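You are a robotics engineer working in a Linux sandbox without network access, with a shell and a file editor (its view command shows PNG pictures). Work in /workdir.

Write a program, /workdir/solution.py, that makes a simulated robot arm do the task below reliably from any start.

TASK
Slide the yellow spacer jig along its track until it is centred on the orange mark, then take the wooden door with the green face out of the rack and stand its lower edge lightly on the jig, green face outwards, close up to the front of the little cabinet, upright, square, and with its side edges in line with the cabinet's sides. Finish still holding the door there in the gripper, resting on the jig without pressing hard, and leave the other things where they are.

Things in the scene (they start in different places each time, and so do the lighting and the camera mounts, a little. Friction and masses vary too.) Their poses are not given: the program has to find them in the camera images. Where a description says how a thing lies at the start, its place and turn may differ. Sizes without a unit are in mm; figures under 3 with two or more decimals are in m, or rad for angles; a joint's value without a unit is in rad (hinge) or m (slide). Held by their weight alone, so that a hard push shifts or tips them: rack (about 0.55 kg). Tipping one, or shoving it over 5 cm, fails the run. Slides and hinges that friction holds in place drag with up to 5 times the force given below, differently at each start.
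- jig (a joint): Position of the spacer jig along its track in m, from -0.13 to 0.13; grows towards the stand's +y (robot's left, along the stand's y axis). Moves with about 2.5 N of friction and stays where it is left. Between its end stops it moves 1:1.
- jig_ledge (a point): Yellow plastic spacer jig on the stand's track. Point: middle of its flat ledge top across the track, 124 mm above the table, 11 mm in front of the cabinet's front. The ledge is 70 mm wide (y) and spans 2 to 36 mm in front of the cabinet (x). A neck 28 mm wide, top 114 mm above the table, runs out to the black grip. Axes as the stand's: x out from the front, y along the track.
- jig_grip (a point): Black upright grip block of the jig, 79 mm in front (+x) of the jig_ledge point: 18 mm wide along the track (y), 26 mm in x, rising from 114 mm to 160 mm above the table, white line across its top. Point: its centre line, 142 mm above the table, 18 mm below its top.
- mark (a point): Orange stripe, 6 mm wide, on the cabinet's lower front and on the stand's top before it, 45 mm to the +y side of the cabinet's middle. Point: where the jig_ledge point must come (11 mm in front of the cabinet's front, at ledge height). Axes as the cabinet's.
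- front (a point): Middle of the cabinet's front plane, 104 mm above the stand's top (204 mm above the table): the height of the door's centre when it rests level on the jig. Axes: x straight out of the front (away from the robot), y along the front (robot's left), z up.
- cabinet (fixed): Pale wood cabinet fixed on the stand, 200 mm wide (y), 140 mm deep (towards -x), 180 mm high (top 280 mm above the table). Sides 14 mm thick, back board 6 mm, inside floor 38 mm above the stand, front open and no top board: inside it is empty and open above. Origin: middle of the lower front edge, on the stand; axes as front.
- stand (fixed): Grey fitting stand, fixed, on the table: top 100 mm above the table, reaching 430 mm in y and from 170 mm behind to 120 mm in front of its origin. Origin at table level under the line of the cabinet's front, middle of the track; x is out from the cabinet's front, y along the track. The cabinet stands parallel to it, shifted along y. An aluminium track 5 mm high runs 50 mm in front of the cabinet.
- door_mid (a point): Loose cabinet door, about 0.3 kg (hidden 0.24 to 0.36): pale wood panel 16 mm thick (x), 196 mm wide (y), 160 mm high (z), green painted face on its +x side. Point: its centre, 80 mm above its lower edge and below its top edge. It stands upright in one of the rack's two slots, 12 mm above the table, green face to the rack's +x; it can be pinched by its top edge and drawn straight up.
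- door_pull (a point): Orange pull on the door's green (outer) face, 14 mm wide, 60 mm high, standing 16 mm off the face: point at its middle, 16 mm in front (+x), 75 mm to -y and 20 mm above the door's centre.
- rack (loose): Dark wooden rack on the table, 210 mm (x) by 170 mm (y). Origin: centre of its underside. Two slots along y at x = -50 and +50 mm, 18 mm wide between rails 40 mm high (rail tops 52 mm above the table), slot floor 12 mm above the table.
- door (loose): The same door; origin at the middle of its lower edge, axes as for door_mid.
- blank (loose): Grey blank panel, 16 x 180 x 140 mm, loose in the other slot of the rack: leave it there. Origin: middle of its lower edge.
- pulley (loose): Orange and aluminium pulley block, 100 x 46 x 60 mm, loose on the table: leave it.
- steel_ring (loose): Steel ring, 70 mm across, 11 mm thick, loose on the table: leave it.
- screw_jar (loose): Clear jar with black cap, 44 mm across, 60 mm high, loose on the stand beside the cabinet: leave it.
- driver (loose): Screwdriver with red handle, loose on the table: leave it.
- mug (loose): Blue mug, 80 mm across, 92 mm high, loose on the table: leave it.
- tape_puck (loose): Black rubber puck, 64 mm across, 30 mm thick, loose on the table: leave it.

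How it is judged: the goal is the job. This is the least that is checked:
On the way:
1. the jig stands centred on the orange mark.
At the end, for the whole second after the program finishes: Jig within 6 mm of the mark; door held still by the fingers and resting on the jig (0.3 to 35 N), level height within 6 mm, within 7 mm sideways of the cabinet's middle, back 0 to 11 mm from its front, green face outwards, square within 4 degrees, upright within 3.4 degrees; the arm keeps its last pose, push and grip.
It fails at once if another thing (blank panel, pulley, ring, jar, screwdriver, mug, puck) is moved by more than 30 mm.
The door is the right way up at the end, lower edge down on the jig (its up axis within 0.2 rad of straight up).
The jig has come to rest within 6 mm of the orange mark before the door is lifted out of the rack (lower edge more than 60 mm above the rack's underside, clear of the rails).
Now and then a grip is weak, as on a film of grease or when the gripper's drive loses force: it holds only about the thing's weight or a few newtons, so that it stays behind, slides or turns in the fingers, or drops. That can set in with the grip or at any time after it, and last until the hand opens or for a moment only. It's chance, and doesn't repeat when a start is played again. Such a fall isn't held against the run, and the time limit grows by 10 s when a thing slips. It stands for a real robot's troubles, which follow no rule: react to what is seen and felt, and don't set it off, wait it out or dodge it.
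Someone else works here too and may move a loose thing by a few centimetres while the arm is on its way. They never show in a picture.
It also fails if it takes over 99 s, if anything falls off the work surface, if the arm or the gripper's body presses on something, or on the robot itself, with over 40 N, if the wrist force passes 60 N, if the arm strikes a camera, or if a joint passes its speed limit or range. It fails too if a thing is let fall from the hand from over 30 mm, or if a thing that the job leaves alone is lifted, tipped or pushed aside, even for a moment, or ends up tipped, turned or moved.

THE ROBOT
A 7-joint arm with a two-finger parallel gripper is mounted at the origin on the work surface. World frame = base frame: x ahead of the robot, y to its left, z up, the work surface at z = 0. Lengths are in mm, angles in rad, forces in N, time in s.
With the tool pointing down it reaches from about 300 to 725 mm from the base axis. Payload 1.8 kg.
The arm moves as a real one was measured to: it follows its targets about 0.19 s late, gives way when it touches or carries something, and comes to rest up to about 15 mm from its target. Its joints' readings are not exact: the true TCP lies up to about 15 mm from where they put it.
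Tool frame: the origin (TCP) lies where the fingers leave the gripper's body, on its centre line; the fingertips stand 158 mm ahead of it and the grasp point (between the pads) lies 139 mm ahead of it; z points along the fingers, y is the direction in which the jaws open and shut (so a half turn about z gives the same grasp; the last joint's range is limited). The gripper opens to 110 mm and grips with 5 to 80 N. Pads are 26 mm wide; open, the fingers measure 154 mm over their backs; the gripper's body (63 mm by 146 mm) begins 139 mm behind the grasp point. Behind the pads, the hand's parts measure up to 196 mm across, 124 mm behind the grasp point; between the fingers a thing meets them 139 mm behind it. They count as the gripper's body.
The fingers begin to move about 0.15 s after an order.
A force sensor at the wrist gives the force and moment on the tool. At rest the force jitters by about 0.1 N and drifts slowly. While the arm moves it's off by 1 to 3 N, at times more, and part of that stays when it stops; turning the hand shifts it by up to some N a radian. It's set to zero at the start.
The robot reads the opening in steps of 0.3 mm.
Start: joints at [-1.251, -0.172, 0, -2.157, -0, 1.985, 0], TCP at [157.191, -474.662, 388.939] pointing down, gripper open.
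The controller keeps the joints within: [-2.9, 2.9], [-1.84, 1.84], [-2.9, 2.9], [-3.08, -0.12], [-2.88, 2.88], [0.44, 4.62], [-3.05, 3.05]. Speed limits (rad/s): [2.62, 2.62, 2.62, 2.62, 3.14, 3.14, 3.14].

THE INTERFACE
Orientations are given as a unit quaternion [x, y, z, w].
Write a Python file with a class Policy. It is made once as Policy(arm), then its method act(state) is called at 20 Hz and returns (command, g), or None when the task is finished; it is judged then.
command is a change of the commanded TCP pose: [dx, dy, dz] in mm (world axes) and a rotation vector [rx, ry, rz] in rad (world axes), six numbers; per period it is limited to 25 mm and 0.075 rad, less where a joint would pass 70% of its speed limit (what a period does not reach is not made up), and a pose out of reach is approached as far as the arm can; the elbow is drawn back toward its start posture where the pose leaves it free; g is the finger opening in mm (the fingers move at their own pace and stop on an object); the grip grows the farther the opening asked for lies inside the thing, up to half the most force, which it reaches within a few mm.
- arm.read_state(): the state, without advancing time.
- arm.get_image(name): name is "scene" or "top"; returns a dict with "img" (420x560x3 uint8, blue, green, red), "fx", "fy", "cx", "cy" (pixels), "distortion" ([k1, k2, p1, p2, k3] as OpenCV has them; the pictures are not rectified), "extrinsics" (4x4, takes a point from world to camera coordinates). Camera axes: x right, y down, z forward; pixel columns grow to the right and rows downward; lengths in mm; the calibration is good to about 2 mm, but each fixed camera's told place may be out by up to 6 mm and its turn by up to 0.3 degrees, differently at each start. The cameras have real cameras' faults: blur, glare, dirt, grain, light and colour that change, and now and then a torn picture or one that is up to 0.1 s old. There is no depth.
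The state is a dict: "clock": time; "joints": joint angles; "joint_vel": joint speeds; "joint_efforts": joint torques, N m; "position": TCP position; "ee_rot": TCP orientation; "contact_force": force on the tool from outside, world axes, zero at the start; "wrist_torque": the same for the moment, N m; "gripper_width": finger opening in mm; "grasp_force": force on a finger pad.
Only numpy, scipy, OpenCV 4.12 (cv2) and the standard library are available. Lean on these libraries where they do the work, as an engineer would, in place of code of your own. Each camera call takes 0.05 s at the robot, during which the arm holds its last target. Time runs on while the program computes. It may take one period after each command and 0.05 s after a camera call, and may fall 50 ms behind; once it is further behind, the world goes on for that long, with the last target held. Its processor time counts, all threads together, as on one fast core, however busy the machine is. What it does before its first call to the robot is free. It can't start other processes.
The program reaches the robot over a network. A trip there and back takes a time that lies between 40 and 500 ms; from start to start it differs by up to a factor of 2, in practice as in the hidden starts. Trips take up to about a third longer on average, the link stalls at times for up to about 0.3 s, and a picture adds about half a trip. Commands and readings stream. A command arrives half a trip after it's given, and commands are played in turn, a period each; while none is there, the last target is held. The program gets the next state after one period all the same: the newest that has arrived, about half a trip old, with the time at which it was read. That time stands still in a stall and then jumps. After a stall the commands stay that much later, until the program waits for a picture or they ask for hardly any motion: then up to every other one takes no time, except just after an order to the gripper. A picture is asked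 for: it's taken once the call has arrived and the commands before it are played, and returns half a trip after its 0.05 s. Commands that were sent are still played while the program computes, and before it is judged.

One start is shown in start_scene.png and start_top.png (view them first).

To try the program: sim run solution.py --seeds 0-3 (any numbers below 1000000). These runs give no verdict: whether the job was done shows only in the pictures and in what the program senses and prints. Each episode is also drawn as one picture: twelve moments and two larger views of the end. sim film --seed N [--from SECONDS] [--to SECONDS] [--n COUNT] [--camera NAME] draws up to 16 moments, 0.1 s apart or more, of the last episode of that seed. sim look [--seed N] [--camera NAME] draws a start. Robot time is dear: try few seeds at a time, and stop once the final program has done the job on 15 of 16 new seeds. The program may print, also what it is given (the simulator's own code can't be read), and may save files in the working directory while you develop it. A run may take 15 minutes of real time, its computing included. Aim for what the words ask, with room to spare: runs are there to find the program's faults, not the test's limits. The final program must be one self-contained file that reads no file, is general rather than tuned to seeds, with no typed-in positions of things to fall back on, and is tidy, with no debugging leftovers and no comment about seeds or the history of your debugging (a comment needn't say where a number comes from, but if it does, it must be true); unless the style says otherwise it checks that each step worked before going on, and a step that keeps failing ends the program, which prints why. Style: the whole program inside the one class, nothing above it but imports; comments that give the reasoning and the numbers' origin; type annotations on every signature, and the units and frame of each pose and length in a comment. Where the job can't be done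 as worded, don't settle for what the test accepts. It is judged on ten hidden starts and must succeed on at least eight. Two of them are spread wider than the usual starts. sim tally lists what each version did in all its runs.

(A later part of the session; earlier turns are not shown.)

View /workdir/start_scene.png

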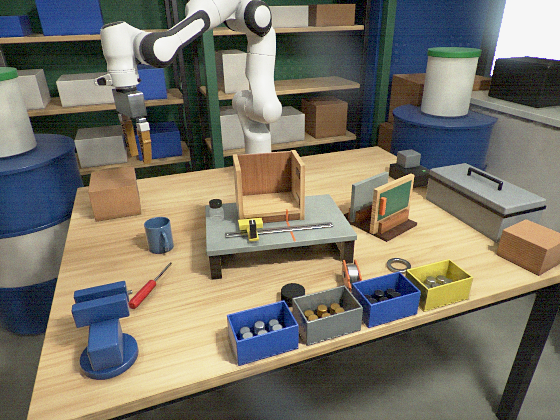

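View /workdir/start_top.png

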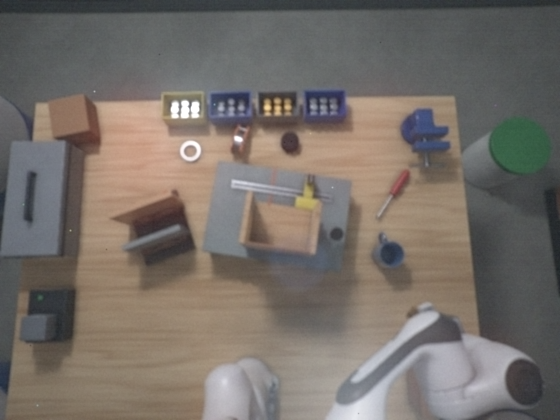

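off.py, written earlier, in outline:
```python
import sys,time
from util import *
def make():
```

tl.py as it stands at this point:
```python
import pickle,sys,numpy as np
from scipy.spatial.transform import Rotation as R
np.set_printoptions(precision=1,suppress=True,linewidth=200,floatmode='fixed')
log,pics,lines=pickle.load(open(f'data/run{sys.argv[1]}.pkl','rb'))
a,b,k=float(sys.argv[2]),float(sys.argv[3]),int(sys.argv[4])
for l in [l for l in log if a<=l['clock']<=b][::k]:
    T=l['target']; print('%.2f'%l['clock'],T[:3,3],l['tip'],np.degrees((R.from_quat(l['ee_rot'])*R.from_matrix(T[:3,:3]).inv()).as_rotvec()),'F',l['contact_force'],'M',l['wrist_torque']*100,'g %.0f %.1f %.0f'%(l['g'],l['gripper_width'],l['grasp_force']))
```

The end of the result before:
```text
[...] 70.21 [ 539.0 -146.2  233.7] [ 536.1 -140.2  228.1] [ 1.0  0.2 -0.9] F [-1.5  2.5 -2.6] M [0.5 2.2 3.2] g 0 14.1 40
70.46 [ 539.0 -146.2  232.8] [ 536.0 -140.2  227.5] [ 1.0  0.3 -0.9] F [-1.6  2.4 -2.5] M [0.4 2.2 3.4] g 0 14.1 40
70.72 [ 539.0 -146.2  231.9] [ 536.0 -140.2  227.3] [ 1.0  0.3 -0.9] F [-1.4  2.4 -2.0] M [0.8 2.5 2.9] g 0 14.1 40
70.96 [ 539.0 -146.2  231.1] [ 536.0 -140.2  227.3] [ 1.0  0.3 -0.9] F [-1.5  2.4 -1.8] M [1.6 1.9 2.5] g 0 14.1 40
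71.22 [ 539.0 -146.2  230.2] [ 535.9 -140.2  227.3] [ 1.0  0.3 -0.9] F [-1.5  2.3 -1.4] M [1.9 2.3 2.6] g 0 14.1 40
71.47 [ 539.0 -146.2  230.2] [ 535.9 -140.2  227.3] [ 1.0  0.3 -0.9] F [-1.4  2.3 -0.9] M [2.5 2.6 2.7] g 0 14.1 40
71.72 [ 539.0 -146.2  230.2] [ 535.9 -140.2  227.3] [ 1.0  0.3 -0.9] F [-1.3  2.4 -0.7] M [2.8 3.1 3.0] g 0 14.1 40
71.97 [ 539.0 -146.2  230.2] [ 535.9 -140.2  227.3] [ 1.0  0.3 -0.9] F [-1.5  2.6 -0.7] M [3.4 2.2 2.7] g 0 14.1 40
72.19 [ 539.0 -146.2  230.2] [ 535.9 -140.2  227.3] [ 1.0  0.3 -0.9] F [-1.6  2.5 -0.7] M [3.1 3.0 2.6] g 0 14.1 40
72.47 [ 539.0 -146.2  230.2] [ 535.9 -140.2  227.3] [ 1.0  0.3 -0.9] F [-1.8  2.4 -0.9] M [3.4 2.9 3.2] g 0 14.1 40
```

```bash
cd /workdir; cat > ov.py <<'E'
from off import *
def restore(P,p,which='after'):
    pose,par=p.get(which,p['before']); P.pose={k:v.copy() for k,v in pose.items()}; P.parent=dict(par); P._read(p['state']); P._shape_hand(p['state']['gripper_width'])
    return P._prepare(p['name'],p['shot'])
def runpics(s): return pickle.load(open(f'data/run{s}.pkl','rb'))[1]
E
python3 - <<'E'
from ov import *
P=make(); pics=runpics(1); o=[]
for i,p in enumerate(pics):
    if i<2: continue
    v=restore(P,p); P.pose['error'][:]=[-4.1,7.6,-3.8,0,0,0]
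    sol=P.solids['hand']; P.solids['hand']=sol[:1]; P.solids['f1']=sol[1:4]; P.solids['f2']=sol[4:]
    for f in('f1','f2'): P.parent[f]='hand'; P.pose[f]=np.zeros(6)
    pres=['hand','f1','f2']+(['door'] if P.parent['door']=='grip' else [])
    P._fit([v],['hand'],pres,{'error':(5,5,0,0,0,0)})
    for f in('f1','f2'): P._snap([v],[f],pres,P._grid(0,7,0,1))
    sh=P._fit([v],['hand','f1','f2'],pres,{'error':(5,5,0,0,0,0),'f1':(0,5,0,0,0,0),'f2':(0,5,0,0,0,0)})
    print(i,round(p['state']['clock'],1),p['state']['grasp_force'],P.pose['error'][:3],P.pose['f1'][1].round(1),P.pose['f2'][1].round(1))
    if i in(2,3,8,9,12): o.append(overlay(P,v,pres,k=5,size=(76,130)))
cv2.imwrite('pics/z.png',np.hstack(o))
E
```

View /workdir/pics/z.png

```text
2 14.0 0.0 [-5.113  6.203 -3.8  ] -1.9 -2.2
3 23.4 40.09794178578886 [-7.009  6.608 -3.8  ] -1.1 -0.2
4 28.4 40.01932175982802 [-7.183  7.266 -3.8  ] -1.2 1.5
5 29.7 40.01504866668256 [-6.721  6.704 -3.8  ] -1.5 1.3
6 32.7 0.0 [-7.463  7.705 -3.8  ] -1.8 -0.7
7 37.5 0.0 [-2.695  7.901 -3.8  ] -7.3 -3.2
8 41.2 0.0 [-2.218  6.68  -3.8  ] 6.9 -4.3
9 48.4 39.913047004447435 [-3.213  7.571 -3.8  ] 7.1 -1.4
10 54.5 39.91698121026275 [-8.121  7.961 -3.8  ] 1.6 1.1
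11 58.8 39.91695934904783 [-7.189  7.152 -3.8  ] 2.1 2.1
12 73.1 39.92552602553815 [-8.838  7.216 -3.8  ] 2.0 1.1
```

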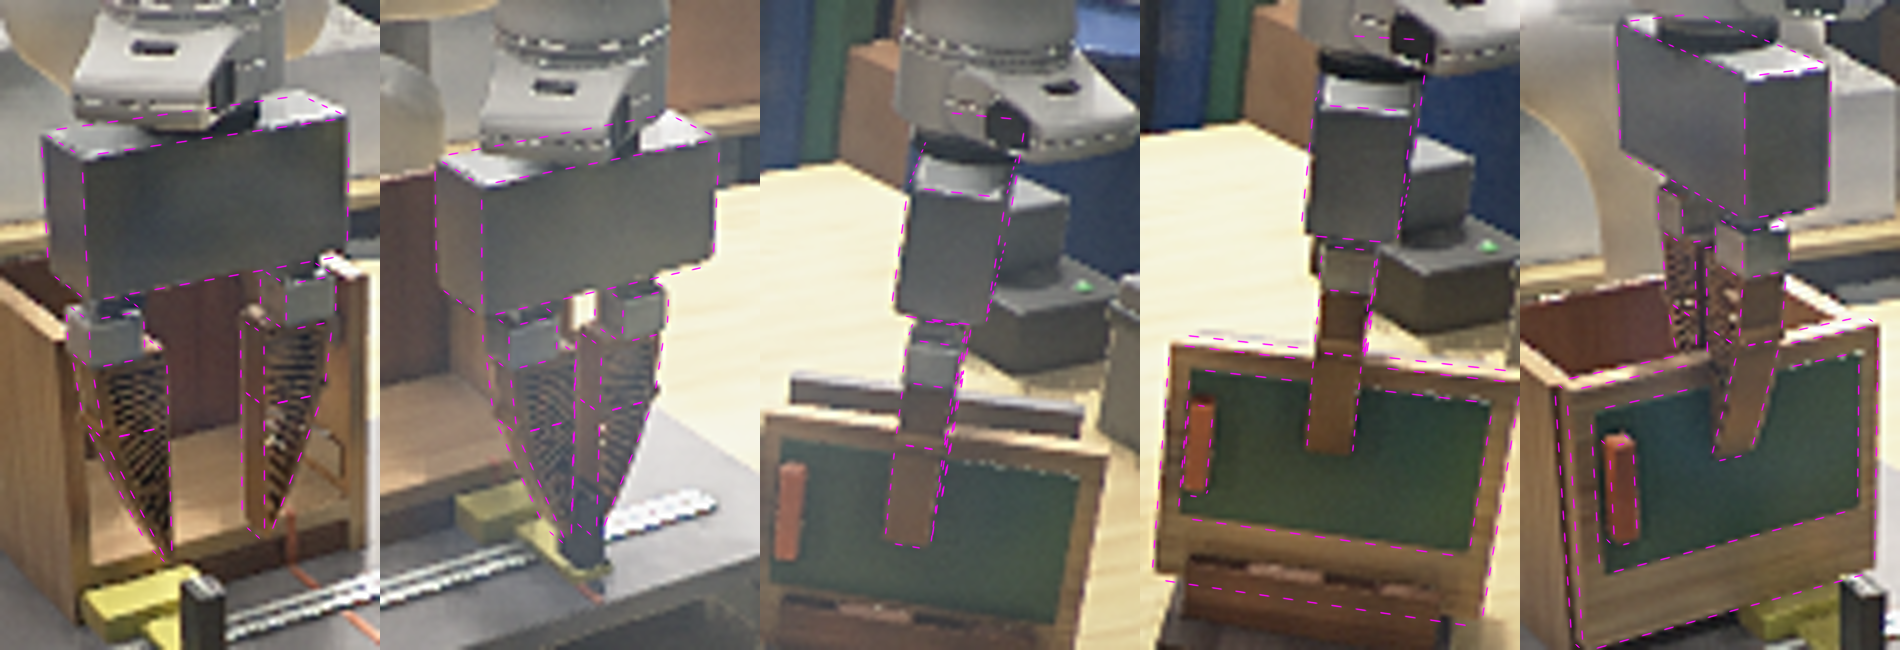

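```bash
cd /workdir; python3 - <<'E'
from ov import *
P=make(); pics=runpics(1); o=[]; o2=[]
for i in (2,3,5,6):
    v=restore(P,pics[i]); pres=['hand','jig','stand','cabinet']
    P._fit([v],['hand'],pres,{'error':(5,5,0,.004,.004,.004)})
    print(P.pose['error'],P._local('jig','hand'))
    c=P._project(v,P._apply(P._frame('jig'),np.array([70,0,150.]))).astype(int); lo=c-(20,25);k=12
    im=crop(v['img'].astype('uint8'),*lo,*(lo+(40,50)),k); o2.append(im.copy())
    for n,col in (('jig',(255,0,255)),('hand',(0,255,0))):
        for p in P._project(v,P._apply(P._frame(n),P._edges(v,n,pres))):
            q=(((p-lo)+.5)*k-.5)*16; cv2.line(im,tuple(q[0].astype(int)),tuple(q[4].astype(int)),col,1,cv2.LINE_AA,4)
    o.append(im)
cv2.imwrite('pics/z.png',np.vstack([np.hstack(o),np.hstack(o2)]))
E
python3 tl.py 1 16.7 17.5 1;python3 tl.py 1 29.5 31 2; python3 tl.py 1 45.6 46.4 1
```

View /workdir/pics/z.png

```text
[-4.382  7.907 -3.793  0.005  0.001  0.001] [ 86.243   4.98  182.438   3.126  -0.02    0.006]
[-6.561  7.419 -3.793  0.003 -0.     0.001] [ 84.834  -3.98  129.53    3.14    0.002  -0.03 ]
[-6.097  7.33  -3.793  0.003  0.     0.001] [ 85.153  -3.81  129.66    3.138  -0.012  -0.025]
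[-6.178  8.631 -3.793  0.004 -0.     0.   ] [ 87.783  -4.369 212.888   3.134  -0.016  -0.01 ]
16.74 [ 618.8 -184.3  133.8] [ 615.8 -185.9  133.7] [-0.6  1.0 -0.7] F [0.4 2.0 0.2] M [ 5.6 -1.5  3.6] g 0 38.9 0
16.77 [ 618.8 -184.3  133.8] [ 615.8 -185.9  133.7] [-0.6  1.0 -0.7] F [0.3 1.9 0.0] M [ 4.9 -1.0  2.8] g 0 36.4 0
16.80 [ 618.8 -184.3  133.8] [ 615.8 -185.9  133.7] [-0.6  1.0 -0.7] F [ 0.2  1.9 -0.0] M [ 5.1 -2.2  3.3] g 0 34.8 0
16.88 [ 618.8 -184.3  133.8] [ 615.8 -185.9  133.7] [-0.6  1.0 -0.7] F [0.2 1.8 0.0] M [ 5.0 -1.7  3.0] g 0 31.6 0
16.94 [ 618.8 -184.3  133.8] [ 615.8 -185.9  133.7] [-0.6  1.0 -0.7] F [0.3 1.9 0.2] M [ 5.1 -1.6  3.6] g 0 28.6 0
16.97 [ 618.8 -184.3  133.8] [ 615.8 -185.9  133.7] [-0.6  1.0 -0.7] F [0.3 1.9 0.1] M [ 5.1 -1.8  3.9] g 0 27.5 0
16.99 [ 618.8 -184.3  133.8] [ 615.8 -186.0  133.7] [-0.6  1.0 -0.7] F [ 0.3  1.9 -0.0] M [ 5.2 -1.3  3.1] g 0 26.7 0
17.09 [ 618.8 -184.3  133.8] [ 616.0 -187.1  133.7] [-0.6  0.9 -0.8] F [ 0.8  0.6 -1.4] M [-43.0 -20.7   4.3] g 0 22.6 1
17.13 [ 618.8 -184.3  133.8] [ 616.1 -188.0  133.8] [-0.7  0.9 -0.8] F [ 0.5  1.2 -0.3] M [-18.8 -14.2   5.4] g 0 21.2 0
17.19 [ 618.8 -184.3  133.8] [ 616.3 -189.0  133.8] [-0.7  0.8 -0.9] F [ 1.0  0.1 -2.3] M [-83.3 -26.1   6.1] g 0 18.5 2
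17.23 [ 618.8 -184.3  133.8] [ 616.3 -189.6  133.7] [-0.7  0.8 -0.9] F [1.0 2.8 0.1] M [ 50.1 -24.3   3.9] g 0 17.1 11
17.28 [ 618.8 -184.3  133.8] [ 616.4 -189.4  133.7] [-0.7  0.8 -0.9] F [ 0.5  0.1 -0.0] M [-102.6   10.3   10.1] g 0 15.8 40
17.33 [ 618.8 -184.3  133.8] [ 616.4 -189.5  133.7] [-0.7  0.8 -0.9] F [ 0.2  1.1 -0.4] M [-50.9  -1.4   7.6] g 0 15.8 40
17.38 [ 618.8 -184.3  133.8] [ 616.4 -189.5  133.7] [-0.7  0.8 -0.8] F [ 0.3  1.0 -0.5] M [-57.0  -0.1   9.7] g 0 15.8 40
17.43 [ 618.8 -184.3  133.8] [ 616.4 -189.5  133.7] [-0.7  0.8 -0.8] F [ 0.3  1.0 -0.5] M [-58.8   0.3   9.5] g 0 15.8 40
17.49 [ 618.8 -184.3  133.8] [ 616.4 -189.5  133.7] [-0.7  0.8 -0.8] F [ 0.5  0.9 -0.6] M [-59.7   0.3   9.1] g 0 15.8 40
29.75 [603.6 -89.4 133.7] [600.8 -84.3 133.5] [-0.2  0.6 -0.3] F [ 0.8  5.5 -0.6] M [ 85.2 -12.8   1.8] g 0 16.0 40
29.86 [601.3 -85.1 133.5] [600.8 -84.3 133.5] [-0.0  0.1 -0.0] F [ 0.8  5.6 -0.5] M [ 85.1 -13.1   2.1] g 0 16.0 40
29.96 [600.9 -84.3 133.5] [600.8 -84.3 133.4] [0.0 0.0 0.0] F [ 0.7  5.5 -0.7] M [ 85.3 -12.1   2.1] g 56 16.0 40
30.03 [600.9 -84.3 133.5] [600.8 -84.3 133.4] [ 0.0  0.0 -0.0] F [ 0.6  5.6 -0.7] M [ 85.4 -12.0   1.5] g 56 16.0 40
30.16 [600.9 -84.3 133.5] [600.8 -84.3 133.4] [0.0 0.0 0.0] F [ 0.6  5.5 -0.7] M [ 85.3 -11.3   1.2] g 56 16.0 40
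30.26 [600.9 -84.3 133.5] [600.8 -84.2 133.4] [0.0 0.0 0.0] F [ 0.3  3.9 -0.4] M [33.9 -5.0  0.5] g 56 16.0 40
30.35 [600.9 -84.3 133.5] [600.8 -84.1 133.4] [0.0 0.0 0.0] F [ 0.5  3.4 -0.2] M [15.6 -2.7  1.6] g 56 16.0 40
30.46 [600.9 -84.3 134.5] [600.8 -84.1 133.4] [0.0 0.0 0.0] F [ 0.3  3.0 -0.3] M [ 0.6 -0.7  0.8] g 56 16.0 40
30.56 [600.9 -84.3 142.3] [600.8 -84.2 133.4] [-0.0  0.0  0.0] F [0.6 2.2 0.0] M [4.3 0.4 3.3] g 56 41.6 0
30.65 [600.9 -84.2 155.6] [600.8 -84.2 133.4] [-0.0  0.0  0.0] F [0.8 2.3 0.2] M [4.6 0.3 3.7] g 56 53.9 0
30.76 [600.9 -84.2 171.9] [600.8 -84.2 133.4] [-0.0  0.0  0.0] F [ 0.8  2.1 -0.0] M [ 5.1 -2.3  4.2] g 56 55.8 0
30.85 [600.9 -84.1 188.8] [600.8 -84.2 133.4] [-0.0  0.0  0.0] F [0.6 2.1 0.1] M [ 4.5 -1.7  4.5] g 56 56.0 0
30.95 [600.9 -84.1 203.8] [600.8 -84.2 133.4] [-0.0  0.0 -0.0] F [0.7 2.2 0.0] M [ 4.9 -2.3  3.7] g 56 56.0 0
45.65 [648.6 220.6 120.3] [652.1 218.4 115.7] [-0.9  0.6 -0.7] F [-0.3  2.6 -0.0] M [0.9 3.7 3.5] g 0 28.8 0
45.69 [648.6 220.6 120.3] [652.1 218.4 115.7] [-0.9  0.6 -0.7] F [-0.3  2.5 -0.0] M [0.5 4.3 3.9] g 0 27.2 0
45.75 [648.6 220.6 120.3] [652.1 218.4 115.7] [-0.9  0.6 -0.7] F [-0.2  2.5 -0.1] M [0.6 3.2 4.4] g 0 24.5 0
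45.80 [648.6 220.6 120.3] [652.2 218.4 115.7] [-0.8  0.6 -0.7] F [-0.2  2.4 -0.2] M [-1.1  1.8  3.5] g 0 22.6 0
45.85 [648.6 220.6 120.3] [652.3 218.3 115.8] [-0.8  0.6 -0.7] F [-0.3  2.5 -0.1] M [-2.6 -1.4  3.0] g 0 20.7 0
45.88 [648.6 220.6 120.3] [652.4 218.3 115.8] [-0.8  0.6 -0.7] F [-0.2  2.4  0.2] M [3.3 1.5 3.2] g 0 19.6 0
45.95 [648.6 220.6 120.3] [652.6 218.2 115.9] [-0.8  0.5 -0.7] F [ 0.8  1.1 -1.1] M [-72.3 -62.1   0.9] g 0 16.6 6
45.99 [648.6 220.6 120.3] [653.7 217.5 115.8] [-0.8  0.4 -0.8] F [ 1.4  1.7 -1.1] M [ -8.2 -42.3   3.0] g 0 15.2 16
46.04 [648.6 220.6 120.3] [654.6 216.6 115.8] [-0.8  0.3 -0.8] F [1.0 2.2 0.0] M [  2.4 -18.7   2.0] g 0 14.1 40
46.10 [648.6 220.6 120.3] [654.6 216.6 115.8] [-0.8  0.3 -0.8] F [ 0.3  2.3 -0.3] M [-24.6 -13.8   0.2] g 0 14.1 40
46.15 [648.6 220.6 120.3] [654.5 216.7 115.8] [-0.8  0.3 -0.8] F [-0.1  1.7  0.1] M [-47.9 -10.0   1.0] g 0 14.1 40
46.20 [648.6 220.6 120.3] [654.5 216.7 115.8] [-0.8  0.3 -0.8] F [-0.2  1.8  0.0] M [-34.8 -10.6   3.6] g 0 14.1 40
46.24 [648.6 220.6 120.3] [654.5 216.7 115.8] [-0.8  0.3 -0.8] F [-0.2  1.8  0.0] M [-38.8 -12.9   1.8] g 0 14.1 40
46.29 [648.6 220.6 120.3] [654.5 216.7 115.8] [-0.8  0.3 -0.8] F [-0.1  1.8  0.1] M [-38.4 -12.0   2.0] g 0 14.1 40
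46.30 [648.6 220.6 120.6] [654.5 216.7 115.8] [-0.8  0.3 -0.8] F [-0.1  1.8  0.0] M [-38.8 -12.4   2.4] g 0 14.1 40
46.35 [648.6 220.6 121.4] [654.5 216.7 115.8] [-0.8  0.3 -0.8] F [-0.1  1.7  0.1] M [-38.4 -12.4   1.2] g 0 14.1 40
```

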